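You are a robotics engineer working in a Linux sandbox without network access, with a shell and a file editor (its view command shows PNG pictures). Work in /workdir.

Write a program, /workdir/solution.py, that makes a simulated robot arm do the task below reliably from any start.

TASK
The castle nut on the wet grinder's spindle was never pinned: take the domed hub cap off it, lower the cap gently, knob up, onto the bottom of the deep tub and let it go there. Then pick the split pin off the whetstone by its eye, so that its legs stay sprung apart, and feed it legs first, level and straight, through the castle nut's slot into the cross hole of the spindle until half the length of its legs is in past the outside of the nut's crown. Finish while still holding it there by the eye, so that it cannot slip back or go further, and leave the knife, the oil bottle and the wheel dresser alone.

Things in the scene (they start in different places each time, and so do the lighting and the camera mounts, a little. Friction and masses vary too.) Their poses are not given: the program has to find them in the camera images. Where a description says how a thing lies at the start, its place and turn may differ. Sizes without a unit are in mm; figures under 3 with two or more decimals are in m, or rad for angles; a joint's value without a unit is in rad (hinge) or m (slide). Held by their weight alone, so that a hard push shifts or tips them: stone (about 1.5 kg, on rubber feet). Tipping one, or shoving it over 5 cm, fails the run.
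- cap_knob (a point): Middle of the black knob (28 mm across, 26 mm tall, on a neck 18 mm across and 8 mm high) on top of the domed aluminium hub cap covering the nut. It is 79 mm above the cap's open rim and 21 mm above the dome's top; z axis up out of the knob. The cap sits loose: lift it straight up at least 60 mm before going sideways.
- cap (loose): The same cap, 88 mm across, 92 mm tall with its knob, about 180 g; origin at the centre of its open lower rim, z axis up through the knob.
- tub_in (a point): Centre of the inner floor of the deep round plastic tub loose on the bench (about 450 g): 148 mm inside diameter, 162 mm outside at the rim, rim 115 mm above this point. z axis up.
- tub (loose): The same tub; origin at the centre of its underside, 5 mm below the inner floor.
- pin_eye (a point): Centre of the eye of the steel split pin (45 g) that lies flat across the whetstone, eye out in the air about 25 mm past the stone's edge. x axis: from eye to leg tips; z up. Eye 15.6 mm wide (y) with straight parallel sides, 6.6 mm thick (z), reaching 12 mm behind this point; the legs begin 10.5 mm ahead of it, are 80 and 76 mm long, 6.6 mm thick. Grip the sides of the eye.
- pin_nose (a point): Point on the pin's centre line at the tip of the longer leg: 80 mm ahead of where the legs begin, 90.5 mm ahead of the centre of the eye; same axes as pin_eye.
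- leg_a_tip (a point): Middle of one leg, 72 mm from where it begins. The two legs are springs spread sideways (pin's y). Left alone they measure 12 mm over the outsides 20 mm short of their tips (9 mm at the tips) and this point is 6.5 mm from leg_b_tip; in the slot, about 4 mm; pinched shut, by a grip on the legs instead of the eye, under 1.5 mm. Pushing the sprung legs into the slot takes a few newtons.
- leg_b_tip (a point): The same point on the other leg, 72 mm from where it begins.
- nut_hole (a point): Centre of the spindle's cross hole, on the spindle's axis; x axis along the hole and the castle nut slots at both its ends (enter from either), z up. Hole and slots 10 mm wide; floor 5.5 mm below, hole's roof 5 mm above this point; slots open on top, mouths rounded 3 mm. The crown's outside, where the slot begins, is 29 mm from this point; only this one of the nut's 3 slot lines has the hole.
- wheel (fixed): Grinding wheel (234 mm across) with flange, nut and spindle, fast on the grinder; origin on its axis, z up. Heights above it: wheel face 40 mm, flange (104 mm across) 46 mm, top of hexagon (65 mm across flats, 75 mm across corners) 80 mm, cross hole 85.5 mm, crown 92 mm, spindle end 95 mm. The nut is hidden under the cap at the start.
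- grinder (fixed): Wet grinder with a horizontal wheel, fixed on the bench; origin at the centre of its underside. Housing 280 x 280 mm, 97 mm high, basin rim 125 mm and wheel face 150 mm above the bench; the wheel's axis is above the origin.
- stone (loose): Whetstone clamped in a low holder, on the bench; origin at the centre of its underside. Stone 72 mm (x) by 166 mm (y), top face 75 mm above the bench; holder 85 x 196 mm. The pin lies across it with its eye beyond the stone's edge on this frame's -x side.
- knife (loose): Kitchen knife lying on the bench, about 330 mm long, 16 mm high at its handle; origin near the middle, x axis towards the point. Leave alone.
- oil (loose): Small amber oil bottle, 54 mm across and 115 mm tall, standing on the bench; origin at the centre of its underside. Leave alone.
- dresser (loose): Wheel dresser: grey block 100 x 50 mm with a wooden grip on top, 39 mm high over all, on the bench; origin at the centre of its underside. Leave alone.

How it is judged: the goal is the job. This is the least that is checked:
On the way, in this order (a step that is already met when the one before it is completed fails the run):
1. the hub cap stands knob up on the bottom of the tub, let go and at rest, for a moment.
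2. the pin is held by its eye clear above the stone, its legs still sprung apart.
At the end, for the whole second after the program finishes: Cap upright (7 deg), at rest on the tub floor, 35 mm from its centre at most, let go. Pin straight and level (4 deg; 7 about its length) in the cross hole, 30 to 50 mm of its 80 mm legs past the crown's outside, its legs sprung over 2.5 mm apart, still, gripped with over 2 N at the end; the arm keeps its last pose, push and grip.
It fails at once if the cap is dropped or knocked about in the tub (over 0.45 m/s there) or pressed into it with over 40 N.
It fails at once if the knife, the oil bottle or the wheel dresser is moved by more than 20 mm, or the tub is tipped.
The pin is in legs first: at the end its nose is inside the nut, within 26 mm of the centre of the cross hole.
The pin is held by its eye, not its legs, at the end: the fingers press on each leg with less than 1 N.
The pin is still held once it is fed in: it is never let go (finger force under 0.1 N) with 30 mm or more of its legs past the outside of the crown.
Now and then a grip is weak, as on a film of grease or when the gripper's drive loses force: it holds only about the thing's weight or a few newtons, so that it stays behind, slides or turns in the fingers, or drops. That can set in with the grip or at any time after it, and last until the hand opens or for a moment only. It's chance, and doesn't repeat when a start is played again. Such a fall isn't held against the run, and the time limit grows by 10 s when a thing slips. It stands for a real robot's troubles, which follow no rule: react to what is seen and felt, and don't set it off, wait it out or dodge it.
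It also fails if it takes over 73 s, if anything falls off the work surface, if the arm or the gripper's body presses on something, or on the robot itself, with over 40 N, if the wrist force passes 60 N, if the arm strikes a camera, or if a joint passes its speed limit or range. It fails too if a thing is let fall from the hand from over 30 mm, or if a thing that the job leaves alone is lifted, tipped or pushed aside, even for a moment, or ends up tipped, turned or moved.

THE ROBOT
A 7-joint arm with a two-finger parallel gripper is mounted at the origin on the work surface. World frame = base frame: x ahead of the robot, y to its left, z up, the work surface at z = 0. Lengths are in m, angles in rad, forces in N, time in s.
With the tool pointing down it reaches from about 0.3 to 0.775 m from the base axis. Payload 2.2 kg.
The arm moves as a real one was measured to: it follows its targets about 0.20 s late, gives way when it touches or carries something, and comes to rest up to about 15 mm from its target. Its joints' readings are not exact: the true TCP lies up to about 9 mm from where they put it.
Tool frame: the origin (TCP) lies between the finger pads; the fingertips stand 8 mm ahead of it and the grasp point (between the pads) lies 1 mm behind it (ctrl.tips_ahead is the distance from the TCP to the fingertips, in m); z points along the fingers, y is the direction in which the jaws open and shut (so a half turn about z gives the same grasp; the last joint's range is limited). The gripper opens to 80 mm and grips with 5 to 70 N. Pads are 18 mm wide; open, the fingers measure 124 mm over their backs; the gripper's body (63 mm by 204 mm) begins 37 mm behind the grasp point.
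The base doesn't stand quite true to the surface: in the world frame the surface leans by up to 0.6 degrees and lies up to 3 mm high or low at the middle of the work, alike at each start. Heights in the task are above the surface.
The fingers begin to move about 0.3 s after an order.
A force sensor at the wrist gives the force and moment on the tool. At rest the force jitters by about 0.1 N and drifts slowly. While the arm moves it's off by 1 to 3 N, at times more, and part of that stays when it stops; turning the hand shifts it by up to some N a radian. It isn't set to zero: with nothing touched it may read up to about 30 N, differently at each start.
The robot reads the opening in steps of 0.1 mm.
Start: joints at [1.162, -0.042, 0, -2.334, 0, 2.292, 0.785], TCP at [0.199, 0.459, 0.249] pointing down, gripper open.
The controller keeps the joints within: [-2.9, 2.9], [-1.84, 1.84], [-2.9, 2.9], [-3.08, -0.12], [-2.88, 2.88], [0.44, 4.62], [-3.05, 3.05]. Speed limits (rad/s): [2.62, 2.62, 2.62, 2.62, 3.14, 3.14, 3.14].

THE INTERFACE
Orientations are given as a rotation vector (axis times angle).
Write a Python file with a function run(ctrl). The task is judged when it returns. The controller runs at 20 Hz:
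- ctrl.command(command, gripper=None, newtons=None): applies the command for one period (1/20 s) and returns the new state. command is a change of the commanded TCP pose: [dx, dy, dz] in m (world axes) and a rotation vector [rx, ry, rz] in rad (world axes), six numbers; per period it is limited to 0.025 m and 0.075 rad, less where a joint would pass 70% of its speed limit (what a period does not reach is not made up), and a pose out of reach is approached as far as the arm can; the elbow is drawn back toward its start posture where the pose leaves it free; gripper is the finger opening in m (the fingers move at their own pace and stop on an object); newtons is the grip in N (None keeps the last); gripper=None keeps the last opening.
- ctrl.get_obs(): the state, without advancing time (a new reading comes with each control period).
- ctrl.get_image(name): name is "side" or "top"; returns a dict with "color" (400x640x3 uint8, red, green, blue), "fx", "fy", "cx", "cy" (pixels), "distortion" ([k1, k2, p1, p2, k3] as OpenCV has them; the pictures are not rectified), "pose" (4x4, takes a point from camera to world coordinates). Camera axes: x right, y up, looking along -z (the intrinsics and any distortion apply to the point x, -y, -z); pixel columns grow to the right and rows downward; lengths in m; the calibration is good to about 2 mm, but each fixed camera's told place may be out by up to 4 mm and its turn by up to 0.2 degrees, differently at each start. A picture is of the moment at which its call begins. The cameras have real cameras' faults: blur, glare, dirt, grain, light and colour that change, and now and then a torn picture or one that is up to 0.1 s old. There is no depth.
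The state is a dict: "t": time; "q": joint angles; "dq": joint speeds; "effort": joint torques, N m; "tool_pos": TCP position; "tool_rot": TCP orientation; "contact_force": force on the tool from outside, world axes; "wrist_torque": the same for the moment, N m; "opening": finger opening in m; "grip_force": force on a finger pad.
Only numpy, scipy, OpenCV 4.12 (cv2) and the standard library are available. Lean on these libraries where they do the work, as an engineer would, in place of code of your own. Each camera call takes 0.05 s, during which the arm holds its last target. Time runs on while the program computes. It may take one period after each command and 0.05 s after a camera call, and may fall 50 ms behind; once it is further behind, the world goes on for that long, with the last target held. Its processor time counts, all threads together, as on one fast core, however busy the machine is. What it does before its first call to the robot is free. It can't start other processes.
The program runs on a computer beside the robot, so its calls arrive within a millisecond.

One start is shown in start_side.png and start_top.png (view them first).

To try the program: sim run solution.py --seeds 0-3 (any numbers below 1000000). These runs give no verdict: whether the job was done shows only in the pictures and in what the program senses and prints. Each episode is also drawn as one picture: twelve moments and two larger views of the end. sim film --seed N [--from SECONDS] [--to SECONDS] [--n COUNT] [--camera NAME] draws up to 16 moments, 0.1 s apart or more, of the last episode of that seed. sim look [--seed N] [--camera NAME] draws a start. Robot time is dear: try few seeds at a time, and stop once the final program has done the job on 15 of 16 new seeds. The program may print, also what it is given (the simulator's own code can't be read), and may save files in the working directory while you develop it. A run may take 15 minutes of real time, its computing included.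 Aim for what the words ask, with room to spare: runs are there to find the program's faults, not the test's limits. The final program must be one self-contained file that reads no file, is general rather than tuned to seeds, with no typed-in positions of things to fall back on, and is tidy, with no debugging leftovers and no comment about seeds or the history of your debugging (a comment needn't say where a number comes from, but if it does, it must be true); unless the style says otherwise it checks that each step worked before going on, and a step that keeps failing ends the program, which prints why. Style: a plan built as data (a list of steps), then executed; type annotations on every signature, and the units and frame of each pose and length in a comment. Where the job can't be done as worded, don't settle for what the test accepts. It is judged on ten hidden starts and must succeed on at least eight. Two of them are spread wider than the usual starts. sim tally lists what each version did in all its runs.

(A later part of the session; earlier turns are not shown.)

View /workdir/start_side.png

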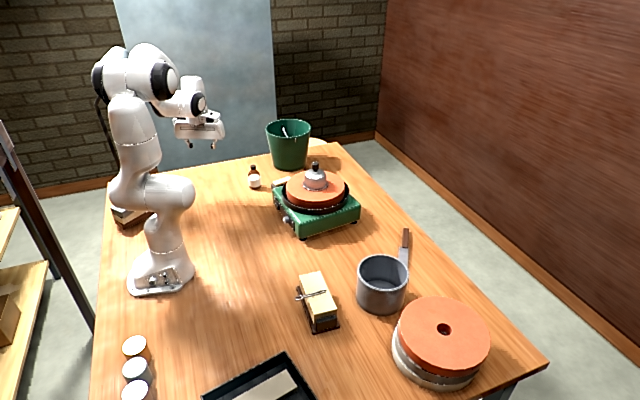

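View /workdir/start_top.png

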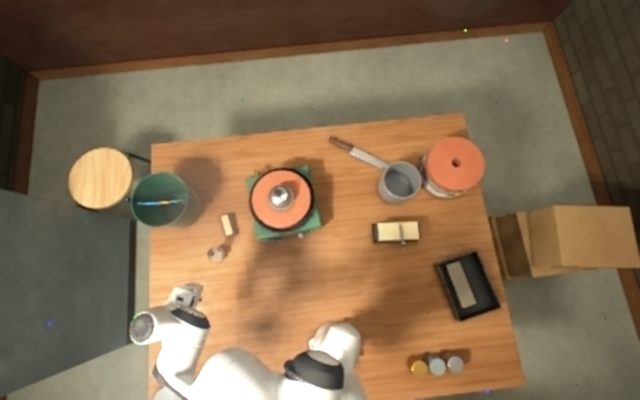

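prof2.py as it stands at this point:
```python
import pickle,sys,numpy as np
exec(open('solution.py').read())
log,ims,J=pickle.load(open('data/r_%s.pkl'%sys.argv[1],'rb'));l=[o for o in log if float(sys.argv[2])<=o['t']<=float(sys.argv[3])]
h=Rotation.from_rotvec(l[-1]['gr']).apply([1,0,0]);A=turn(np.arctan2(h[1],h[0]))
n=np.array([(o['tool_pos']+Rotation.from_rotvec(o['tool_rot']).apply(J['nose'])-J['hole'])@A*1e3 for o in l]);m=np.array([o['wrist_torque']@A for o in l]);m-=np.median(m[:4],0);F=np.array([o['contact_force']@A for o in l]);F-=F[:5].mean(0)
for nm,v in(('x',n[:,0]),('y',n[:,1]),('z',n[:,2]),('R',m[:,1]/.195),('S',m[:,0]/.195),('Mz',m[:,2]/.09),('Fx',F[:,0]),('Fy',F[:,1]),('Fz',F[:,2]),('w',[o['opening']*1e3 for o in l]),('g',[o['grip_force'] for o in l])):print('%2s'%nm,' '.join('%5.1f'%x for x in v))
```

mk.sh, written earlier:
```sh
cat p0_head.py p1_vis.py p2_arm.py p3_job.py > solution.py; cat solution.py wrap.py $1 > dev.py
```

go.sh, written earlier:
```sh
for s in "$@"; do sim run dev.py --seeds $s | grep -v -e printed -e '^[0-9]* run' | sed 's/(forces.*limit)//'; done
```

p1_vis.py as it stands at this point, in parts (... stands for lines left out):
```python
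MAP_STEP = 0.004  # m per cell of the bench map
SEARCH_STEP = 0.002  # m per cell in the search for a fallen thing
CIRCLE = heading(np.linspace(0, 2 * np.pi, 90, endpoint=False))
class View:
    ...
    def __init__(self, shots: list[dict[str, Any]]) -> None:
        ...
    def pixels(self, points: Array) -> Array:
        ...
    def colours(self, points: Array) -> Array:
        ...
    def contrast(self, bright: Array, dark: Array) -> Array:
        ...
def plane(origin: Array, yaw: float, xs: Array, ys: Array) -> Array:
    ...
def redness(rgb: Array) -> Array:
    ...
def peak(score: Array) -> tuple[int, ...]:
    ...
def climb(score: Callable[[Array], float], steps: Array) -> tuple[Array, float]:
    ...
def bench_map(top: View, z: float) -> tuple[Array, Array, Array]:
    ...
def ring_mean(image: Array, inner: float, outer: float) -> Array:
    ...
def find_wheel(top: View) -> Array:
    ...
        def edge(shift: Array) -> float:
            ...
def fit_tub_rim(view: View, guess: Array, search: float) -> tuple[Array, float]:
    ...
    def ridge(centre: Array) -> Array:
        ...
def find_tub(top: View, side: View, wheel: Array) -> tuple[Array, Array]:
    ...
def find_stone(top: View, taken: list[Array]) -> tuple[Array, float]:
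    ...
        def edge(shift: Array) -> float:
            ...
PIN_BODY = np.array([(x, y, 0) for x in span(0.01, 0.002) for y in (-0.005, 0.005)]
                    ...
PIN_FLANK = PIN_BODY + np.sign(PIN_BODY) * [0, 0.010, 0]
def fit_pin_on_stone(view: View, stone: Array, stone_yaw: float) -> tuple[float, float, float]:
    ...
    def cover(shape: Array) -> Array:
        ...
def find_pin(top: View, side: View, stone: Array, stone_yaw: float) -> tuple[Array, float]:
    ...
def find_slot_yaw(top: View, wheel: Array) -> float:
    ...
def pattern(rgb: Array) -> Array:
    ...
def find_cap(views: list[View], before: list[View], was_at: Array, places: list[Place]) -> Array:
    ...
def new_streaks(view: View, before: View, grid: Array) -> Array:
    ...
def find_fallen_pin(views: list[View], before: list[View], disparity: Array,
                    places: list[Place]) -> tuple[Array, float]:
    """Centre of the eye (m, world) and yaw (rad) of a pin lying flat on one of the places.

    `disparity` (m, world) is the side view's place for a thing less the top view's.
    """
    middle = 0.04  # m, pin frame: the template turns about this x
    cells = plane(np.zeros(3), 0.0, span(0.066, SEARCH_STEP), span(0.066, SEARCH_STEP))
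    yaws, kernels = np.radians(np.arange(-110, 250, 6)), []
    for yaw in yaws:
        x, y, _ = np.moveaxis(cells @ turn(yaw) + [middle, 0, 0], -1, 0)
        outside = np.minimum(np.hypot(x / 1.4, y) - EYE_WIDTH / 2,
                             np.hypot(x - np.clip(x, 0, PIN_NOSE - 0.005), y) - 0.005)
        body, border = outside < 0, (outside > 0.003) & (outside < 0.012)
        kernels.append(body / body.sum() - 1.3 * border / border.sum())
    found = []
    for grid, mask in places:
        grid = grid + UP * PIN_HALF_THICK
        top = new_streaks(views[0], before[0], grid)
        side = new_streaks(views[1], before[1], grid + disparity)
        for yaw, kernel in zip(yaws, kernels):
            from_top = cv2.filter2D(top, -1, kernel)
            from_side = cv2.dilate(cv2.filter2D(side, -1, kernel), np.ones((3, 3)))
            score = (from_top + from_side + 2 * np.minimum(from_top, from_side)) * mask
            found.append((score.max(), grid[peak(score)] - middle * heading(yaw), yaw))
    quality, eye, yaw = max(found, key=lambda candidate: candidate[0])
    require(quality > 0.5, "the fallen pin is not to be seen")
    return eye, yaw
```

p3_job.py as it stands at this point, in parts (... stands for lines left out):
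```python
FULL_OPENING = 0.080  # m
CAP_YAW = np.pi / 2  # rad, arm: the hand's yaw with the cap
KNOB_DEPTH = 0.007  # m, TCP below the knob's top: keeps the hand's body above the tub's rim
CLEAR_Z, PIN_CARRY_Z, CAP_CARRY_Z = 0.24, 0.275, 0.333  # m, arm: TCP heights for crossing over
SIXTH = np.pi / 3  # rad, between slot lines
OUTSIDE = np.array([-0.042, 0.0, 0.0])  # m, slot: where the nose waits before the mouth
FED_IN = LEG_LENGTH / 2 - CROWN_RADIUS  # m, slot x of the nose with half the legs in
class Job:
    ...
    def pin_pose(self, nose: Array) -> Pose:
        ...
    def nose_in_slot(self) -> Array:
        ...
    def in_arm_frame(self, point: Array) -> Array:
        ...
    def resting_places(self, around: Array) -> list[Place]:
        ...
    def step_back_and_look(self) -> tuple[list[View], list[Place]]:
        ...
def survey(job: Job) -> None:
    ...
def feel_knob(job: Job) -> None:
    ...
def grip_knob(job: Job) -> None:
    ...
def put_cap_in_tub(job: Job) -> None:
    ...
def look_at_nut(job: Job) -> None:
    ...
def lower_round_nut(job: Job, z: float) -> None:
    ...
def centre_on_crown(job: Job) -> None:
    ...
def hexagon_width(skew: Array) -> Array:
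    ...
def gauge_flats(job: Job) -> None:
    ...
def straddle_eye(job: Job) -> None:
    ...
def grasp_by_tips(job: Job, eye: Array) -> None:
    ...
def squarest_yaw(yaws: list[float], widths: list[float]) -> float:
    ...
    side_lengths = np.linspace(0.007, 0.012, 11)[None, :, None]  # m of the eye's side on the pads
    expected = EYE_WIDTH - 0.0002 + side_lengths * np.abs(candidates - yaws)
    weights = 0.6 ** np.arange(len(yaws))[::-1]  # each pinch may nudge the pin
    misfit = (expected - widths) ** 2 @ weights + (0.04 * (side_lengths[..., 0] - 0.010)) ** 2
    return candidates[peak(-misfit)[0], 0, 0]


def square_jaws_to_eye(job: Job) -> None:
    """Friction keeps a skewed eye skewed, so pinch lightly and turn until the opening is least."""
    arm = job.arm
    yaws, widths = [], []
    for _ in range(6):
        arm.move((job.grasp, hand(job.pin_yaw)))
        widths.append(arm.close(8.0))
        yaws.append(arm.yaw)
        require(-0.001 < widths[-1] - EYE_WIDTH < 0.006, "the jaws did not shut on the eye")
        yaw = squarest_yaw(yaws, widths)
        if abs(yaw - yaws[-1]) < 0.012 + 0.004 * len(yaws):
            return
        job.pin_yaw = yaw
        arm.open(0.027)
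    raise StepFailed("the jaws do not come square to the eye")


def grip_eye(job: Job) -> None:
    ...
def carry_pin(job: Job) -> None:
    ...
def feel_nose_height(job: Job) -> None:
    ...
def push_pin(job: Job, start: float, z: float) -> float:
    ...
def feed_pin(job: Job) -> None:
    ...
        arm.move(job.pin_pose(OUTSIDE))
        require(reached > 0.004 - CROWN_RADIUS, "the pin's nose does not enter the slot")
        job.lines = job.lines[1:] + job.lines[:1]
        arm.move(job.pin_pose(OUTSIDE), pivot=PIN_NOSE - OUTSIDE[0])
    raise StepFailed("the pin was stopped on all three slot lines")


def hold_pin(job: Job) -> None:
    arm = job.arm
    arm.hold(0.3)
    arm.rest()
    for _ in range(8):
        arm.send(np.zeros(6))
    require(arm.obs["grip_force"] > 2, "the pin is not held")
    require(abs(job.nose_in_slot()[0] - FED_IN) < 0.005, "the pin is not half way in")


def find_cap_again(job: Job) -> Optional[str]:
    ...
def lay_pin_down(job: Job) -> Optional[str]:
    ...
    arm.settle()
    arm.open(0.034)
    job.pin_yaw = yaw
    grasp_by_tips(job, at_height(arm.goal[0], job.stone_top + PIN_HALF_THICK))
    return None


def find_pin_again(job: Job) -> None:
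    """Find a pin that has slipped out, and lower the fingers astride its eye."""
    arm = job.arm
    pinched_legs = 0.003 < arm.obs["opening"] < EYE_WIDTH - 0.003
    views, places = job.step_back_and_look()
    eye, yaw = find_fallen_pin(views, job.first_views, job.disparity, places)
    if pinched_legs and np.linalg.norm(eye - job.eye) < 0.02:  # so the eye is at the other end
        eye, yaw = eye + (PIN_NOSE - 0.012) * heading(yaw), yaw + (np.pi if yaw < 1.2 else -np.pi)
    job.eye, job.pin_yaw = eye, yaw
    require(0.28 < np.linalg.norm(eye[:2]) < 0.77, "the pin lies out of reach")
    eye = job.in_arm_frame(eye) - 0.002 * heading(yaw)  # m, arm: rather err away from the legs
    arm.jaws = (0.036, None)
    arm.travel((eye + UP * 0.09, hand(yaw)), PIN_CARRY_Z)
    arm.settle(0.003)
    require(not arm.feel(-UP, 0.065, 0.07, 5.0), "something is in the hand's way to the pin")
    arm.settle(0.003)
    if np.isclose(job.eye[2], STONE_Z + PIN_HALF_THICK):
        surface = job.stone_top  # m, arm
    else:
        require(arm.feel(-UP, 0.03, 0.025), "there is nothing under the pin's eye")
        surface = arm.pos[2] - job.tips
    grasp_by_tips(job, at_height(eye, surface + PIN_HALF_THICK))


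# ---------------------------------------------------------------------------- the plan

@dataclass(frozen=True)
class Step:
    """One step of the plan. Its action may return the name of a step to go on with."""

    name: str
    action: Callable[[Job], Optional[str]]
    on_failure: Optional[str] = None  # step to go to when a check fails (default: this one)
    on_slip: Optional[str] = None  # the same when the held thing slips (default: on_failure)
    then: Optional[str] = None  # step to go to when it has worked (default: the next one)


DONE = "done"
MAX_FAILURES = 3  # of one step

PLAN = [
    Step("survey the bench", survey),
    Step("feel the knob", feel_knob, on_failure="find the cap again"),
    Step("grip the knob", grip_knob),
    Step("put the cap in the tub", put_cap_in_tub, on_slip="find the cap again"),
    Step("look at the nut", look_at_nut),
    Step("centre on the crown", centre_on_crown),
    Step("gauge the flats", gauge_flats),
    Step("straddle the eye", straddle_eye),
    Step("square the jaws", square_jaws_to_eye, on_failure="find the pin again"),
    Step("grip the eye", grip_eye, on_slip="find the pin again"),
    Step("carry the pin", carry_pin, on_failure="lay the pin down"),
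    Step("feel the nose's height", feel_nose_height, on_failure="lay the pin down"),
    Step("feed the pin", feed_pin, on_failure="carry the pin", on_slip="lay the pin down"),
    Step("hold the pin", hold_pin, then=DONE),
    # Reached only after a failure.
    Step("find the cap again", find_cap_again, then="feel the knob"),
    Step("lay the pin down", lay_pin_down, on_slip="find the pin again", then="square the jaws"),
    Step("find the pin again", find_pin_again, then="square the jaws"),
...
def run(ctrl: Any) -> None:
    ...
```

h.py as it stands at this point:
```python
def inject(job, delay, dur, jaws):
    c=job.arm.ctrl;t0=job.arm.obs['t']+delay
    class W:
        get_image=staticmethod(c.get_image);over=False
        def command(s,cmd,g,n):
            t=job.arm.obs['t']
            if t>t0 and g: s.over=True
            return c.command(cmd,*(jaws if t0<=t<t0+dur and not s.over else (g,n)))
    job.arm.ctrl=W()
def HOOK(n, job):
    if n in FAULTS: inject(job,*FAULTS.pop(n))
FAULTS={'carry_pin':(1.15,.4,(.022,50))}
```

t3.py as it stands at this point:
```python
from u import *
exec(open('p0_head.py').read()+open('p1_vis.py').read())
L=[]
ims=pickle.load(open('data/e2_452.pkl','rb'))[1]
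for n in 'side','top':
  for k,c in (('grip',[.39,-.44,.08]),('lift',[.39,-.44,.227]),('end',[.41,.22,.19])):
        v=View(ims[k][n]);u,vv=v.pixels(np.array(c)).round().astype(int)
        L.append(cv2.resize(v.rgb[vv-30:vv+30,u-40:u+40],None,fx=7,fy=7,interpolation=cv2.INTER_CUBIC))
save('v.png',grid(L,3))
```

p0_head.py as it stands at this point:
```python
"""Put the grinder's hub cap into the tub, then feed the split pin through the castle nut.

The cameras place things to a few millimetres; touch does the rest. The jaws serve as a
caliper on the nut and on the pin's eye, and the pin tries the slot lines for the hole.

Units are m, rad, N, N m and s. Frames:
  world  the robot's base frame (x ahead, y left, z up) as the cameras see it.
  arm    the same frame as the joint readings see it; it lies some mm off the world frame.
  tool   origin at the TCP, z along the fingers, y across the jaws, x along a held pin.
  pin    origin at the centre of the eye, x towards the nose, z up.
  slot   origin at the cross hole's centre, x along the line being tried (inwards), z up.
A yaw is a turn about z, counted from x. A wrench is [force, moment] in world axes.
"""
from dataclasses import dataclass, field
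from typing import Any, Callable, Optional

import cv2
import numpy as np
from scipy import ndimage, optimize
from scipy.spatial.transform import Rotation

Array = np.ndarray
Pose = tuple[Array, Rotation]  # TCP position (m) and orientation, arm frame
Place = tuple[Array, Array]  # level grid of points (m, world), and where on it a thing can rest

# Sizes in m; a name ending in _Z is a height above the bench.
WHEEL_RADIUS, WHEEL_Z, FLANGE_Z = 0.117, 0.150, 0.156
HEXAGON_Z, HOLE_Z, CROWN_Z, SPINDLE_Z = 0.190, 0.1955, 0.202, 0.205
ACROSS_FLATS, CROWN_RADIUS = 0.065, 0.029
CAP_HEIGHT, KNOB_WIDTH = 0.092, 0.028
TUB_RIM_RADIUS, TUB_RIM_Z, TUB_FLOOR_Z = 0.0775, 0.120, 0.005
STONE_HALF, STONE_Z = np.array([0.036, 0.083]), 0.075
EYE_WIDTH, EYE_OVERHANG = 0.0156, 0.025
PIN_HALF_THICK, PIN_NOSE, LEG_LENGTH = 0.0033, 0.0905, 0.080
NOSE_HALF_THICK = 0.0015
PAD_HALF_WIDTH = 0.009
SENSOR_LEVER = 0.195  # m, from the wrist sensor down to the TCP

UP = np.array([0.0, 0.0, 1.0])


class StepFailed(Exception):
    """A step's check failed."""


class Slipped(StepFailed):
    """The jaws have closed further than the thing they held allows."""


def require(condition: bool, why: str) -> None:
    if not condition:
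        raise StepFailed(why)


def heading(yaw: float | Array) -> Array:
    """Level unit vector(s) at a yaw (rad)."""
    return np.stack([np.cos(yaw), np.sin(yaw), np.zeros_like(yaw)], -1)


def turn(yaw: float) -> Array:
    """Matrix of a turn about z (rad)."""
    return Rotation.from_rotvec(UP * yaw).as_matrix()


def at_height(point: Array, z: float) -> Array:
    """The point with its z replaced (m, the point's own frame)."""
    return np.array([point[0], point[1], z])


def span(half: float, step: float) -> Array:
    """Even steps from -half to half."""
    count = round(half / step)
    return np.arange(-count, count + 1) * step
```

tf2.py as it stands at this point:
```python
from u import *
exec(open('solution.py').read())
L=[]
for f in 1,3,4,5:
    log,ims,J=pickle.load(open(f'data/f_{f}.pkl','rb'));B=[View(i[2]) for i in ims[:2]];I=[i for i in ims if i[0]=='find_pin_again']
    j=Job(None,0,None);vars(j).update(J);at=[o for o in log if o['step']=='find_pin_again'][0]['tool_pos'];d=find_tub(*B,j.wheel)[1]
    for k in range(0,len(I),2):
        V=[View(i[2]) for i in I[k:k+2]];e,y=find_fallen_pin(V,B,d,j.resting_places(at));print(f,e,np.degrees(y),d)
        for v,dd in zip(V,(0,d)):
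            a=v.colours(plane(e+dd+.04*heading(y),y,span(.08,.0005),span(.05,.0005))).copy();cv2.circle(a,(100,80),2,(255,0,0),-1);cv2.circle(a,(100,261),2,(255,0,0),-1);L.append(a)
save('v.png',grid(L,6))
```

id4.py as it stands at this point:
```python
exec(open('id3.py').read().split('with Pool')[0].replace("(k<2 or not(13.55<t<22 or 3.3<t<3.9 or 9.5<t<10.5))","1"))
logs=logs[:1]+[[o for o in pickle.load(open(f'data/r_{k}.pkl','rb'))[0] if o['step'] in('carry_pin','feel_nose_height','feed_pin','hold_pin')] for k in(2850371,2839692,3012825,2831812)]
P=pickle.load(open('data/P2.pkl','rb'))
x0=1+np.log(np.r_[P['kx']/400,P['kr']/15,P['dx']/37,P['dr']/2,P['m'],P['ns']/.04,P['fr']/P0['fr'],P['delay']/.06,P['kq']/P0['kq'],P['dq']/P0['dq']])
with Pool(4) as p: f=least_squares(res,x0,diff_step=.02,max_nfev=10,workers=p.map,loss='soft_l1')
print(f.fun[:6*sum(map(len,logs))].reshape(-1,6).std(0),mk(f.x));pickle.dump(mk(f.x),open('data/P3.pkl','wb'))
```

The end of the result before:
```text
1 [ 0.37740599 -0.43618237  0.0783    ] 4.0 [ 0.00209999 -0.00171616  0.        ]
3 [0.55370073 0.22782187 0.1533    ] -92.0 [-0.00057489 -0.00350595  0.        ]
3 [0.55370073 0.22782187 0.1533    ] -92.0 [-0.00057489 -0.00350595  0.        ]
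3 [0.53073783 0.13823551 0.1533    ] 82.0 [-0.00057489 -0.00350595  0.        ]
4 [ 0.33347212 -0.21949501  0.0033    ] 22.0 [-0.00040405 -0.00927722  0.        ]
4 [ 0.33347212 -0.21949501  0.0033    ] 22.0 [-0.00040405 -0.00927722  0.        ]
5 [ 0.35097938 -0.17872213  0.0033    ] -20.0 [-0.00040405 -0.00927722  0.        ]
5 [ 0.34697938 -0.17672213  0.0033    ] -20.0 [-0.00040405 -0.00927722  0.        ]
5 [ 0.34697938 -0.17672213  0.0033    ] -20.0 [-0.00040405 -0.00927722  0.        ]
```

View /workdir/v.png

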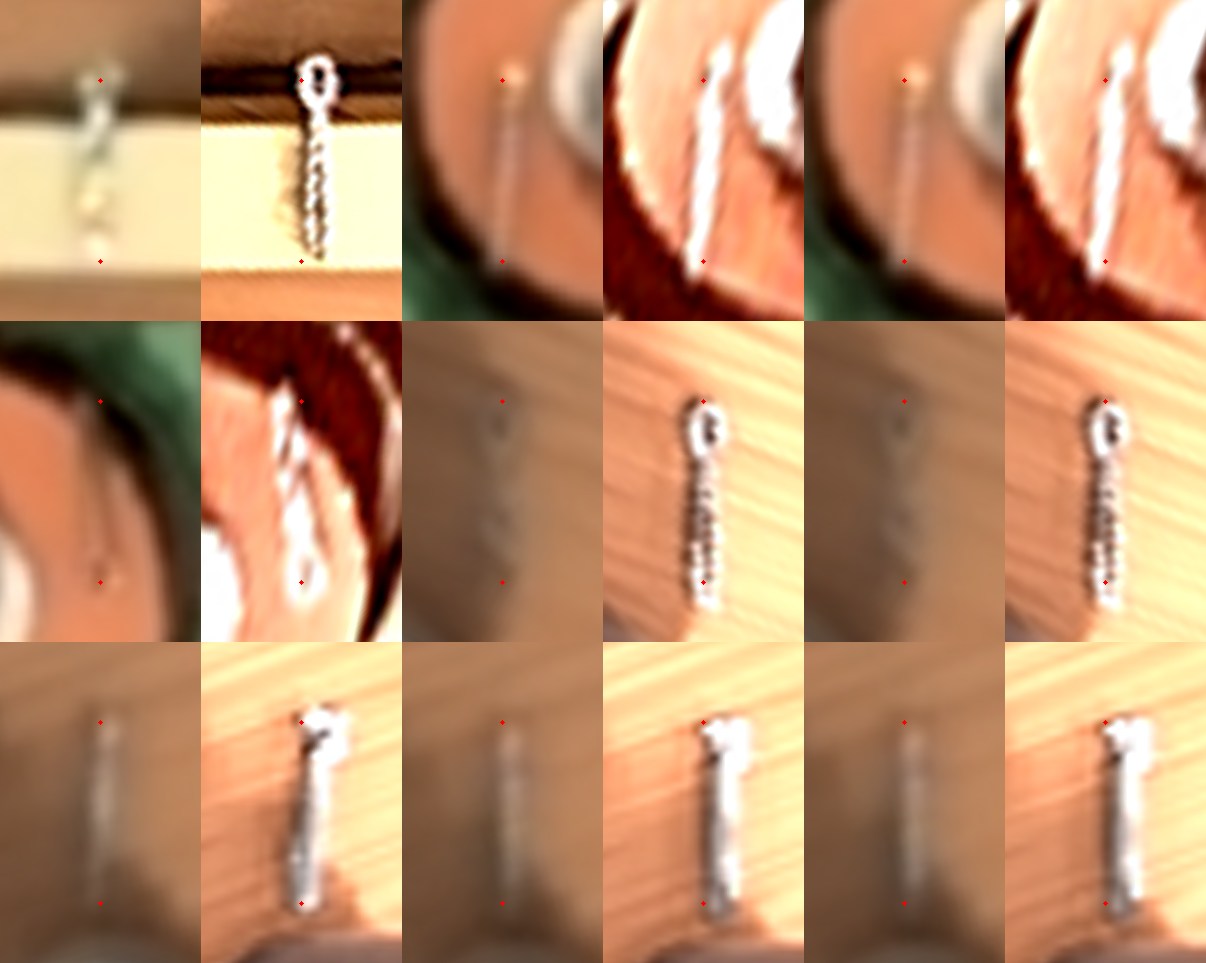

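```bash
cd /workdir; python3 - <<'E'
def sub(s,a,b):
    assert s.count(a)==1,a; return s.replace(a,b)
s=open('p1_vis.py').read()
s=sub(s,'''    require(quality > 0.5, "the fallen pin is not to be seen")
    return eye, yaw
''','''    require(quality > 0.5, "the fallen pin is not to be seen")
    xs = middle + span(0.08, SEARCH_STEP)  # m, pin frame
    strip = new_streaks(views[1], before[1], plane(eye + disparity, yaw, xs, span(0.04, SEARCH_STEP)))
    profile = strip[:, 16:-16].mean(1)
    profile = np.minimum(profile, np.percentile(profile, 55))
    shifts = span(0.016, SEARCH_STEP)  # m, along the pin
    covered = np.abs(xs - middle - shifts[:, None]) < 0.054
    return eye + shifts[np.argmax(covered @ profile)] * heading(yaw), yaw
''')
open('p1_vis.py','w').write(s)
s=open('p3_job.py').read()
s=sub(s," - 0.002 * heading(yaw)  # m, arm: rather err away from the legs","  # m, arm")
s=sub(s,'0.003 < arm.obs["opening"] < EYE_WIDTH - 0.003','0.002 < arm.obs["opening"] < 0.0055')
s=sub(s,"def square_jaws_to_eye(job: Job) -> None:","def square_jaws_to_eye(job: Job) -> None:")
s=sub(s,"def find_pin_again(",'''def tip_pin_flat(job: Job) -> Optional[str]:
    """A fallen pin may stand on the edge of its eye: push it over with a fingertip."""
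    arm, across = job.arm, heading(job.pin_yaw + np.pi / 2)
    if not -0.001 < arm.obs["opening"] - 2 * PIN_HALF_THICK < 0.003:
        return "find the pin again"
    arm.open(0.036)
    raised, rot = job.grasp + UP * 0.009, hand(job.pin_yaw)  # m, arm
    toppled = across * (PIN_HALF_THICK + EYE_WIDTH / 2)  # m, arm: shift of the eye's centre
    arm.move((raised, rot), (raised + across * 0.026, rot), (raised + toppled, rot))
    job.grasp = job.grasp + toppled
    return None


def find_pin_again(''')
s=sub(s,'square_jaws_to_eye, on_failure="find the pin again")','square_jaws_to_eye, on_failure="tip the pin flat")')
s=sub(s,'    Step("find the pin again"','    Step("tip the pin flat", tip_pin_flat, then="square the jaws"),\n    Step("find the pin again"')
open('p3_job.py','w').write(s)
E
(cat inj.py; echo "FAULTS={'carry_pin':(1.15,.4,(.022,50))}") > h.py; sh mk.sh h.py; python3 tf2.py; sh go.sh 1-1 | tail -n +8
```

```text
1 [ 0.36942548 -0.43674042  0.0783    ] 4.0 [ 0.00209999 -0.00171616  0.        ]
3 [0.55342154 0.21982674 0.1533    ] -92.0 [-0.00057489 -0.00350595  0.        ]
3 [0.55342154 0.21982674 0.1533    ] -92.0 [-0.00057489 -0.00350595  0.        ]
3 [0.53018114 0.13427444 0.1533    ] 82.0 [-0.00057489 -0.00350595  0.        ]
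4 [ 0.34274396 -0.21574895  0.0033    ] 22.0 [-0.00040405 -0.00927722  0.        ]
4 [ 0.34274396 -0.21574895  0.0033    ] 22.0 [-0.00040405 -0.00927722  0.        ]
5 [ 0.35473815 -0.18009021  0.0033    ] -20.0 [-0.00040405 -0.00927722  0.        ]
5 [ 0.35449692 -0.17945829  0.0033    ] -20.0 [-0.00040405 -0.00927722  0.        ]
5 [ 0.35449692 -0.17945829  0.0033    ] -20.0 [-0.00040405 -0.00927722  0.        ]
    28.9 straddle_eye  grasp-eye [9.5 1.5 6.4]
    31.6 square_jaws_to_eye  [-22.6° 17.41 8N] [-34.3° 15.53 8N]
    32.0 grip_eye  [-34.2° 14.71 70N]
    34.0 s, carry the pin: it slipped in the fingers
    48.2 square_jaws_to_eye  [-1.7° 15.53 8N]
    48.8 grip_eye  [-1.7° 14.45 70N]
    55.5 feel_nose_height  nose [90.5  0.   7.4] pitch 0.5
    59.0 feed_pin  <-1° [10.3 -0.2 -0. ] t=59.0>
    60.1 hold_pin  nose [90.5  1.8  7.4] w 14.45 70N
    Done: the pin is held with about 40 mm of its legs in the nut.
seed 1 drawn, picture: /workdir/pics/film_81_1.png
```

```bash
cd /workdir; cp data/r_2850371.pkl data/f_6.pkl; python3 - <<'E'
s=open('p1_vis.py').read()
a=s.index("    strip = new_streaks");b=s.index("heading(yaw), yaw\n",s.index("    covered ="))+len("heading(yaw), yaw\n")
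s=s[:a]+'''    strip = plane(eye + disparity, yaw, xs, span(0.04, SEARCH_STEP))
    profile = np.sort(new_streaks(views[1], before[1], strip)[:, 12:-12], axis=1)[:, -3:].mean(1)
    seen = ndimage.binary_closing(profile > 0.7 * np.median(profile[20:-20]), np.ones(5))
    runs, _ = ndimage.label(seen)
    extent = xs[runs == runs[len(xs) // 2]]
    if abs(np.ptp(extent) - PIN_LENGTH) < 0.015:  # the sharper side view shows both ends
        eye = eye + (extent.mean() - middle) * heading(yaw)
    return eye, yaw
'''+s[b:]
s=s.replace("middle = 0.04  # m, pin frame: the template turns about this x","middle = PIN_NOSE - PIN_LENGTH / 2  # m, pin frame x")
open('p1_vis.py','w').write(s)
s=open('p0_head.py').read().replace("NOSE_HALF_THICK = 0.0015","NOSE_HALF_THICK, PIN_LENGTH = 0.0015, 0.1025");open('p0_head.py','w').write(s)
s=open('p3_job.py').read().replace("(PIN_NOSE - 0.012) *","(2 * PIN_NOSE - PIN_LENGTH) *").replace("        eye, yaw = eye + (2 * PIN_NOSE - PIN_LENGTH) * heading(yaw), yaw + (np.pi if yaw < 1.2 else -np.pi)","        eye = eye + (2 * PIN_NOSE - PIN_LENGTH) * heading(yaw)\n        yaw += np.pi if yaw < 1.2 else -np.pi");open('p3_job.py','w').write(s)
E
sh mk.sh; sed -i 's/1,3,4,5:/1,3,4,5,6:/; s/range(0,len(I),2)/[0]/' tf2.py; python3 tf2.py; sh go.sh 200-205 | grep -v drawn
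```

View /workdir/v.png

```text
1 [ 0.3751566  -0.43619981  0.0783    ] 4.0 [ 0.00209999 -0.00171616  0.        ]
3 [0.55367456 0.22907233 0.1533    ] -92.0 [-0.00057489 -0.00350595  0.        ]
4 [ 0.34343935 -0.21546799  0.0033    ] 22.0 [-0.00040405 -0.00927722  0.        ]
5 [ 0.35450322 -0.18000471  0.0033    ] -20.0 [-0.00040405 -0.00927722  0.        ]
6 [ 0.34114379 -0.19563488  0.0033    ] -2.0 [-0.00040405 -0.00927722  0.        ]
seed 200: ran (46.06 s, 0.26 s of it while the program computed)
  peaks : {'wrist_N': 12.33, 'joint_speed': 0.47}
    0.0 survey  key 2772155 wheel [589.3 198.6] tub [ 489.7 -277.5] stone [505.6 -64.9] -15 pin -11
    6.0 grip_knob  [90.0° 27.27 49N]
    10.9 put_cap_in_tub  off [2.1 0.  2.3] z 98.1
    18.6 centre_on_crown  [45.8° 57.51 40N] [-14.0° 57.78 40N] off [9.9 4.3 2.3] z 205.3 slot -14.2
    22.4 gauge_flats  [-36.3° 67.36 15N] [-52.4° 67.50 15N] slot -14.2
    28.3 straddle_eye  grasp-eye [8.4 3.5 3.1]
    32.0 square_jaws_to_eye  [-10.5° 15.66 8N] [-12.0° 15.79 8N] [-9.4° 15.53 8N]
    33.0 grip_eye  [-9.3° 15.53 7N]
    33.0 s, grip the eye: the grip on the eye is weak
    33.7 grip_eye  [-9.3° 14.71 70N]
    40.0 feel_nose_height  nose [90.5  0.   0.8] pitch 0.0
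    43.3 feed_pin  <-14° [10.9 -0.2  0.2] t=43.3>
    44.5 hold_pin  nose [90.5  0.9  0.8] w 14.71 70N
    Done: the pin is held with about 40 mm of its legs in the nut.
seed 201: ran (42.48 s, 0.28 s of it while the program computed)
  peaks : {'wrist_N': 12.62, 'joint_speed': 0.57}
    0.0 survey  key 3041951 wheel [510.  154.7] tub [ 472.8 -357.6] stone [ 565.2 -156.9] 16 pin 15
    6.0 grip_knob  [90.0° 27.13 50N]
    11.0 put_cap_in_tub  off [2.  0.  1.6] z 96.0
    18.7 centre_on_crown  [63.4° 57.91 40N] [3.8° 57.91 40N] off [ 6.8 -2.6  1.6] z 204.7 slot 3.8
    22.5 gauge_flats  [-18.2° 68.17 14N] [-34.2° 66.82 15N] slot 3.8
    27.4 straddle_eye  grasp-eye [ 4.6 -2.6 10.7]
    29.7 square_jaws_to_eye  [15.3° 15.93 8N] [12.1° 15.53 8N]
    30.2 grip_eye  [12.1° 14.45 70N]
    36.4 feel_nose_height  nose [90.5  0.   8.2] pitch 1.0
    39.7 feed_pin  <2° [10.2 -0.8 -0.1] t=39.7>
    40.9 hold_pin  nose [90.5  1.5  8.2] w 14.45 70N
    Done: the pin is held with about 40 mm of its legs in the nut.
seed 202: ran (49.56 s, 0.26 s of it while the program computed)
  peaks : {'wrist_N': 9.42, 'joint_speed': 0.51}
    0.0 survey  key 2926865 wheel [596.  179.3] tub [ 564.5 -370.6] stone [ 588.3 -129. ] -24 pin -20
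    6.1 grip_knob  [90.1° 27.13 50N]
    11.1 put_cap_in_tub  off [1.2 0.  2.4] z 98.1
    18.9 centre_on_crown  [85.4° 57.78 40N] [25.4° 57.78 40N] off [ 5.7 -1.6  2.4] z 205.7 slot 25.4
    22.7 gauge_flats  [3.3° 67.09 15N] [-12.7° 67.77 14N] slot 25.4
    28.5 straddle_eye  grasp-eye [4.6 0.7 4.4]
    29.7 square_jaws_to_eye  [-20.4° 15.53 8N]
    30.2 grip_eye  [-20.4° 14.58 70N]
    36.4 feel_nose_height  nose [90.5  0.   0.9] pitch 0.0
    46.8 feed_pin  <26° [-14.4  -0.7  -1.4] t=38.6> <26° [-14.4  -0.4   1.1] t=40.1> <26° [-14.3  -0.   -3.7] t=41.5> <-34° [10.7 -0.5  0.2] t=46.8>
    48.0 hold_pin  nose [90.5  0.7  0.9] w 14.58 70N
    Done: the pin is held with about 41 mm of its legs in the nut.
seed 203: ran (42.96 s, 0.26 s of it while the program computed)
  peaks : {'wrist_N': 11.95, 'joint_speed': 0.41}
    0.0 survey  key 2995966 wheel [554.5 121.3] tub [ 594.6 -151.7] stone [ 474.7 -335.4] -4 pin -8
    6.1 grip_knob  [90.0° 27.00 50N]
    10.5 put_cap_in_tub  off [2.  0.  2.3] z 96.4
    17.6 centre_on_crown  [87.5° 57.78 40N] [27.7° 57.78 40N] off [ 8.3 -7.   2.3] z 205.4 slot 27.6
    21.4 gauge_flats  [5.6° 66.82 15N] [-10.5° 68.31 14N] slot 27.6
    27.4 straddle_eye  grasp-eye [ 6.7 -2.6  5.6]
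    29.9 square_jaws_to_eye  [-7.8° 15.79 8N] [-10.0° 15.53 8N]
    30.4 grip_eye  [-10.0° 14.71 70N]
    36.9 feel_nose_height  nose [90.5  0.   1.7] pitch 0.3
    40.2 feed_pin  <29° [10.3  1.   0. ] t=40.2>
    41.4 hold_pin  nose [90.5 -0.8  1.7] w 14.71 70N
    Done: the pin is held with about 40 mm of its legs in the nut.
seed 204: ran (44.89 s, 0.29 s of it while the program computed)
  peaks : {'wrist_N': 11.97, 'joint_speed': 0.41}
    0.0 survey  key 2783460 wheel [674.7 203.7] tub [ 597.5 -359.3] stone [ 458.9 -257.7] -13 pin -15
    6.2 grip_knob  [90.2° 27.13 50N]
    11.3 put_cap_in_tub  off [1.4 0.  3. ] z 97.8
    19.1 centre_on_crown  [100.2° 57.78 40N] [40.1° 57.78 40N] off [5.1 1.2 3. ] z 206.1 slot 40.2
    22.9 gauge_flats  [18.1° 66.96 15N] [2.1° 67.91 14N] slot 40.2
    29.2 straddle_eye  grasp-eye [3.3 1.6 4.8]
    31.6 square_jaws_to_eye  [-15.0° 15.79 8N] [-17.3° 15.53 8N]
    32.1 grip_eye  [-17.1° 14.71 70N]
    38.8 feel_nose_height  nose [90.5  0.   1.7] pitch 0.3
    42.1 feed_pin  <-19° [11.  -0.2  0.3] t=42.1>
    43.3 hold_pin  nose [90.5  1.   1.7] w 14.71 70N
    Done: the pin is held with about 41 mm of its legs in the nut.
seed 205: ran (43.96 s, 0.26 s of it while the program computed)
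  peaks : {'wrist_N': 11.64, 'joint_speed': 0.41}
    0.0 survey  key 3071106 wheel [592.9 121.4] tub [ 445.6 -432.8] stone [ 593.8 -169.6] -13 pin -22
    6.1 grip_knob  [89.9° 27.27 50N]
    11.2 put_cap_in_tub  off [1.2 0.  2.6] z 98.0
    19.1 centre_on_crown  [75.8° 57.78 40N] [15.8° 57.78 40N] off [ 7.  -3.7  2.6] z 205.8 slot 15.8
    22.9 gauge_flats  [-6.2° 67.64 14N] [-22.2° 67.23 15N] slot 15.8
    28.7 straddle_eye  grasp-eye [6.5 0.3 5.2]
    31.2 square_jaws_to_eye  [-22.3° 15.79 8N] [-24.5° 15.53 8N]
    31.7 grip_eye  [-24.5° 14.71 70N]
    37.9 feel_nose_height  nose [90.5  0.   0.9] pitch 0.0
    41.2 feed_pin  <15° [10.1  0.3  0.1] t=41.2>
    42.4 hold_pin  nose [90.5  0.   0.9] w 14.71 70N
    Done: the pin is held with about 40 mm of its legs in the nut.
```

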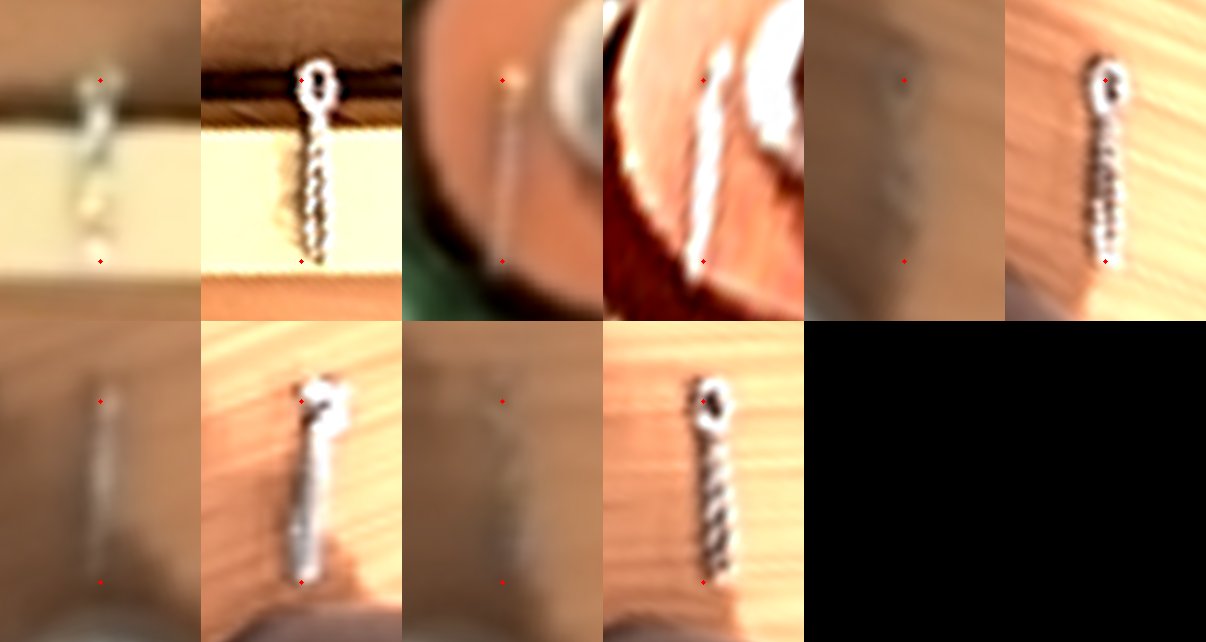

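```bash
cd /workdir; python3 - <<'E'
def sub(s,a,b):
    assert s.count(a)==1,a; return s.replace(a,b)
s=open('p3_job.py').read()
s=sub(s,"def hold_pin(",'''def feel_slot_wall(job: Job) -> None:
    """Check that the legs really are in the nut: a small sideways move has to meet resistance."""
    arm, along = job.arm, heading(job.lines[0])
    arm.hold(0.3)
    centred, zero = arm.goal, arm.wrench(3)
    for _ in range(16):
        arm.track(arm.shifted(0.0004 * np.cross(UP, along)))
        if (zero - arm.wrench(2))[3:] @ along / SENSOR_LEVER > 0.7:  # N
            arm.move(centred)
            return
    arm.move(centred, job.pin_pose(OUTSIDE))
    raise StepFailed("the legs are not between the slot's walls")


def hold_pin(''')
s=sub(s,'    Step("hold the pin"','    Step("feel the slot\'s wall", feel_slot_wall, on_failure="lay the pin down"),\n    Step("hold the pin"')
s=sub(s,"    arm.hold(0.3)\n    arm.rest()","    arm.settle(0.0007)\n    arm.rest()")
open('p3_job.py','w').write(s)
E
sh mk.sh; grep -e 3128163 -e 2943554 data/keys.txt; for k in 3128163 2943554; do s=$(grep $k data/keys.txt | cut -d: -f1); sh go.sh $s-$s; done
python3 - <<'E'
import pickle,subprocess
for k in 3128163,2943554:
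    l=[o for o in pickle.load(open(f'data/r_{k}.pkl','rb'))[0] if o['step'] in('feel_slot_wall','hold_pin')]
    print(subprocess.run(f"python3 prof2.py {k} {l[3]['t']} 99 | head -5",shell=True,capture_output=True,text=True).stdout)
E
(cat inj.py; echo "FAULTS={'carry_pin':(1.2,.4,(.022,50))}") > h.py; sh mk.sh h.py; sh go.sh 1-1 | tail -n +8; awk 'length>100{print FILENAME":"FNR": "$0}' p?_*.py
```

```text
113: 2943554
124: 3128163
seed 124: ran (47.83 s, 0.23 s of it while the program computed)
  peaks : {'wrist_N': 9.82, 'joint_speed': 0.41}
    0.0 survey  key 3128163 wheel [675.3 216.6] tub [ 676.8 -113.2] stone [ 493.9 -381.4] -20 pin -25
    6.1 grip_knob  [90.3° 27.00 50N]
    10.8 put_cap_in_tub  off [-0.4  0.   2.7] z 96.1
    18.0 centre_on_crown  [67.2° 57.91 40N] [7.2° 57.78 40N] off [-1.7 -0.7  2.7] z 205.7 slot 7.3
    21.8 gauge_flats  [-14.8° 67.50 15N] [-30.7° 67.36 15N] slot 7.3
    28.3 straddle_eye  grasp-eye [-2.3 -0.8  6.5]
    32.3 square_jaws_to_eye  [-25.3° 16.61 8N] [-18.4° 17.95 7N] [-31.7° 15.53 8N]
    33.3 grip_eye  [-31.7° 15.25 20N]
    33.3 s, grip the eye: the grip on the eye is weak
    33.9 grip_eye  [-31.7° 14.58 70N]
    40.9 feel_nose_height  nose [90.5  0.   2. ] pitch 0.5
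    44.2 feed_pin  <7° [10.8 -0.5  0.1] t=44.2>
    46.2 hold_pin  nose [90.5  1.2  2. ] w 14.58 70N
    Done: the pin is held with about 40 mm of its legs in the nut.
seed 124 drawn, picture: /workdir/pics/film_88_124.png
seed 113: ran (44.15 s, 0.25 s of it while the program computed)
  peaks : {'wrist_N': 13.1, 'joint_speed': 0.4}
    0.0 survey  key 2943554 wheel [449.6 118. ] tub [ 548.3 -132.4] stone [ 469.3 -332.6] -31 pin -29
    6.0 grip_knob  [90.1° 27.13 50N]
    10.4 put_cap_in_tub  off [0.1 0.  1.2] z 93.5
    17.6 centre_on_crown  [100.5° 57.78 40N] [40.6° 57.91 40N] off [ 1.6 -1.4  1.2] z 204.4 slot 40.7
    21.4 gauge_flats  [18.8° 68.17 15N] [2.7° 66.82 15N] slot 40.7
    27.5 straddle_eye  grasp-eye [ 2.9 -0.   5.4]
    29.9 square_jaws_to_eye  [-29.2° 15.93 8N] [-32.4° 15.53 8N]
    30.4 grip_eye  [-32.4° 14.71 70N]
    37.0 feel_nose_height  nose [90.5  0.   1.9] pitch 0.4
    40.5 feed_pin  <-21° [10.1 -0.1 -0.4] t=40.5>
    42.5 hold_pin  nose [90.5  0.8  1.9] w 14.71 70N
    Done: the pin is held with about 40 mm of its legs in the nut.
seed 113 drawn, picture: /workdir/pics/film_89_113.png
 x  13.0  12.9  12.8  12.7  12.5  12.2  12.0  11.8  11.8  11.8  11.8  11.7  11.7  11.6  11.6  11.6  11.6  11.6  11.6  11.6  11.5  11.5  11.5  11.5  11.5  11.5  11.4  11.4  11.4  11.4  11.4  11.4  11.4  11.4  11.4  11.4  11.4
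 y  -0.8  -0.5  -0.2  -0.2  -0.4  -0.2   0.2   0.8   0.9   0.7   0.2  -0.1  -0.1  -0.1  -0.1  -0.1  -0.2  -0.2  -0.2  -0.2  -0.1  -0.2  -0.2  -0.2  -0.2  -0.2  -0.2  -0.2  -0.1  -0.1  -0.0  -0.1  -0.1  -0.1  -0.1  -0.1  -0.1
 z  -0.3  -0.3  -0.2  -0.3  -0.4  -0.5  -0.5  -0.4  -0.4  -0.4  -0.5  -0.5  -0.5  -0.4  -0.4  -0.4  -0.5  -0.5  -0.4  -0.4  -0.4  -0.4  -0.4  -0.4  -0.4  -0.4  -0.4  -0.4  -0.4  -0.3  -0.3  -0.3  -0.4  -0.4  -0.4  -0.3  -0.4
 R   0.2   0.0  -0.1  -0.0  -0.1   0.0  -0.0  -0.1  -0.2  -0.0   0.0   0.0  -0.0   0.1   0.2   0.1   0.0   0.0   0.1   0.1  -0.0   0.0   0.1   0.1   0.0   0.0   0.0   0.0   0.1   0.0   0.0   0.0   0.0   0.1   0.1   0.0   0.0
 S   0.4   0.1  -0.1  -0.1  -0.0  -0.2  -0.7  -1.4  -1.8  -1.1  -0.7  -0.5  -0.3  -0.4  -0.4  -0.3  -0.3  -0.3  -0.3  -0.3  -0.4  -0.4  -0.3  -0.3  -0.3  -0.3  -0.3  -0.3  -0.4  -0.4  -0.4  -0.4  -0.4  -0.4  -0.3  -0.3  -0.3

 x  12.2  12.2  12.3  12.2  12.1  11.6  11.1  10.8  10.8  10.8  10.8  10.8  10.8  10.9  11.1  11.2  11.3  11.3  11.3  11.3  11.3  11.3  11.3  11.3  11.3  11.3  11.3  11.3  11.3  11.3  11.3  11.3  11.3  11.3  11.3  11.3  11.3  11.3
 y   0.2   0.2   0.2   0.2   0.2   0.4   0.9   1.3   1.3   1.3   1.3   1.3   1.2   1.0   0.8   0.6   0.6   0.6   0.5   0.4   0.3   0.3   0.3   0.3   0.3   0.3   0.3   0.3   0.3   0.3   0.3   0.3   0.3   0.3   0.3   0.3   0.3   0.3
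 z  -0.5  -0.5  -0.5  -0.4  -0.3  -0.2  -0.0   0.1   0.1   0.1   0.1   0.1   0.1   0.1   0.1   0.1   0.2   0.2   0.2   0.2   0.2   0.3   0.3   0.3   0.3   0.3   0.3   0.3   0.3   0.3   0.3   0.3   0.3   0.3   0.3   0.3   0.3   0.3
 R  -0.0   0.0   0.1  -0.4  -0.5  -0.3  -0.3  -0.6  -0.3  -0.4  -0.3  -0.4   0.3   0.2   0.2   0.1   0.1   0.1  -0.2  -0.4  -0.2  -0.2  -0.2  -0.2  -0.3  -0.3  -0.2  -0.3  -0.3  -0.3  -0.2  -0.3  -0.3  -0.3  -0.3  -0.3  -0.3  -0.3
 S  -0.0   0.0  -0.0   0.0  -0.0  -0.3  -0.8  -1.7  -1.9  -1.9  -1.9  -1.9  -1.5  -0.8  -0.7  -0.6  -0.5  -0.4  -0.4  -0.3  -0.2  -0.1  -0.1  -0.1  -0.1  -0.1  -0.1  -0.1  -0.1  -0.1  -0.1  -0.1  -0.1  -0.1  -0.1  -0.1  -0.1  -0.1

    28.8 straddle_eye  grasp-eye [9.5 1.5 6.6]
    31.5 square_jaws_to_eye  [-22.6° 17.41 8N] [-34.3° 15.53 8N]
    32.0 grip_eye  [-34.1° 14.71 70N]
    34.0 s, carry the pin: it slipped in the fingers
    47.8 square_jaws_to_eye  [-92.0° 6.48 8N]
    47.8 s, square the jaws: the jaws did not shut on the eye
    50.6 square_jaws_to_eye  [-92.0° 6.62 8N]
    50.6 s, square the jaws: the jaws did not shut on the eye
    53.5 square_jaws_to_eye  [-92.0° 6.62 8N]
    53.5 s, square the jaws: the jaws did not shut on the eye
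    Giving up: could not square the jaws.
seed 1 drawn, picture: /workdir/pics/film_90_1.png
p1_vis.py:81:              + 2 * ring_mean(red, 0.06, 0.11) - ring_mean(red, 0, 0.04) - ring_mean(red, 0.13, 0.16))
p3_job.py:58:         on_stone = (np.abs((grid - self.stone) @ turn(self.stone_yaw))[..., :2] < STONE_HALF).all(-1)
p3_job.py:65:         """Go home empty-handed; return both views and the resting places near where the hand was."""
```

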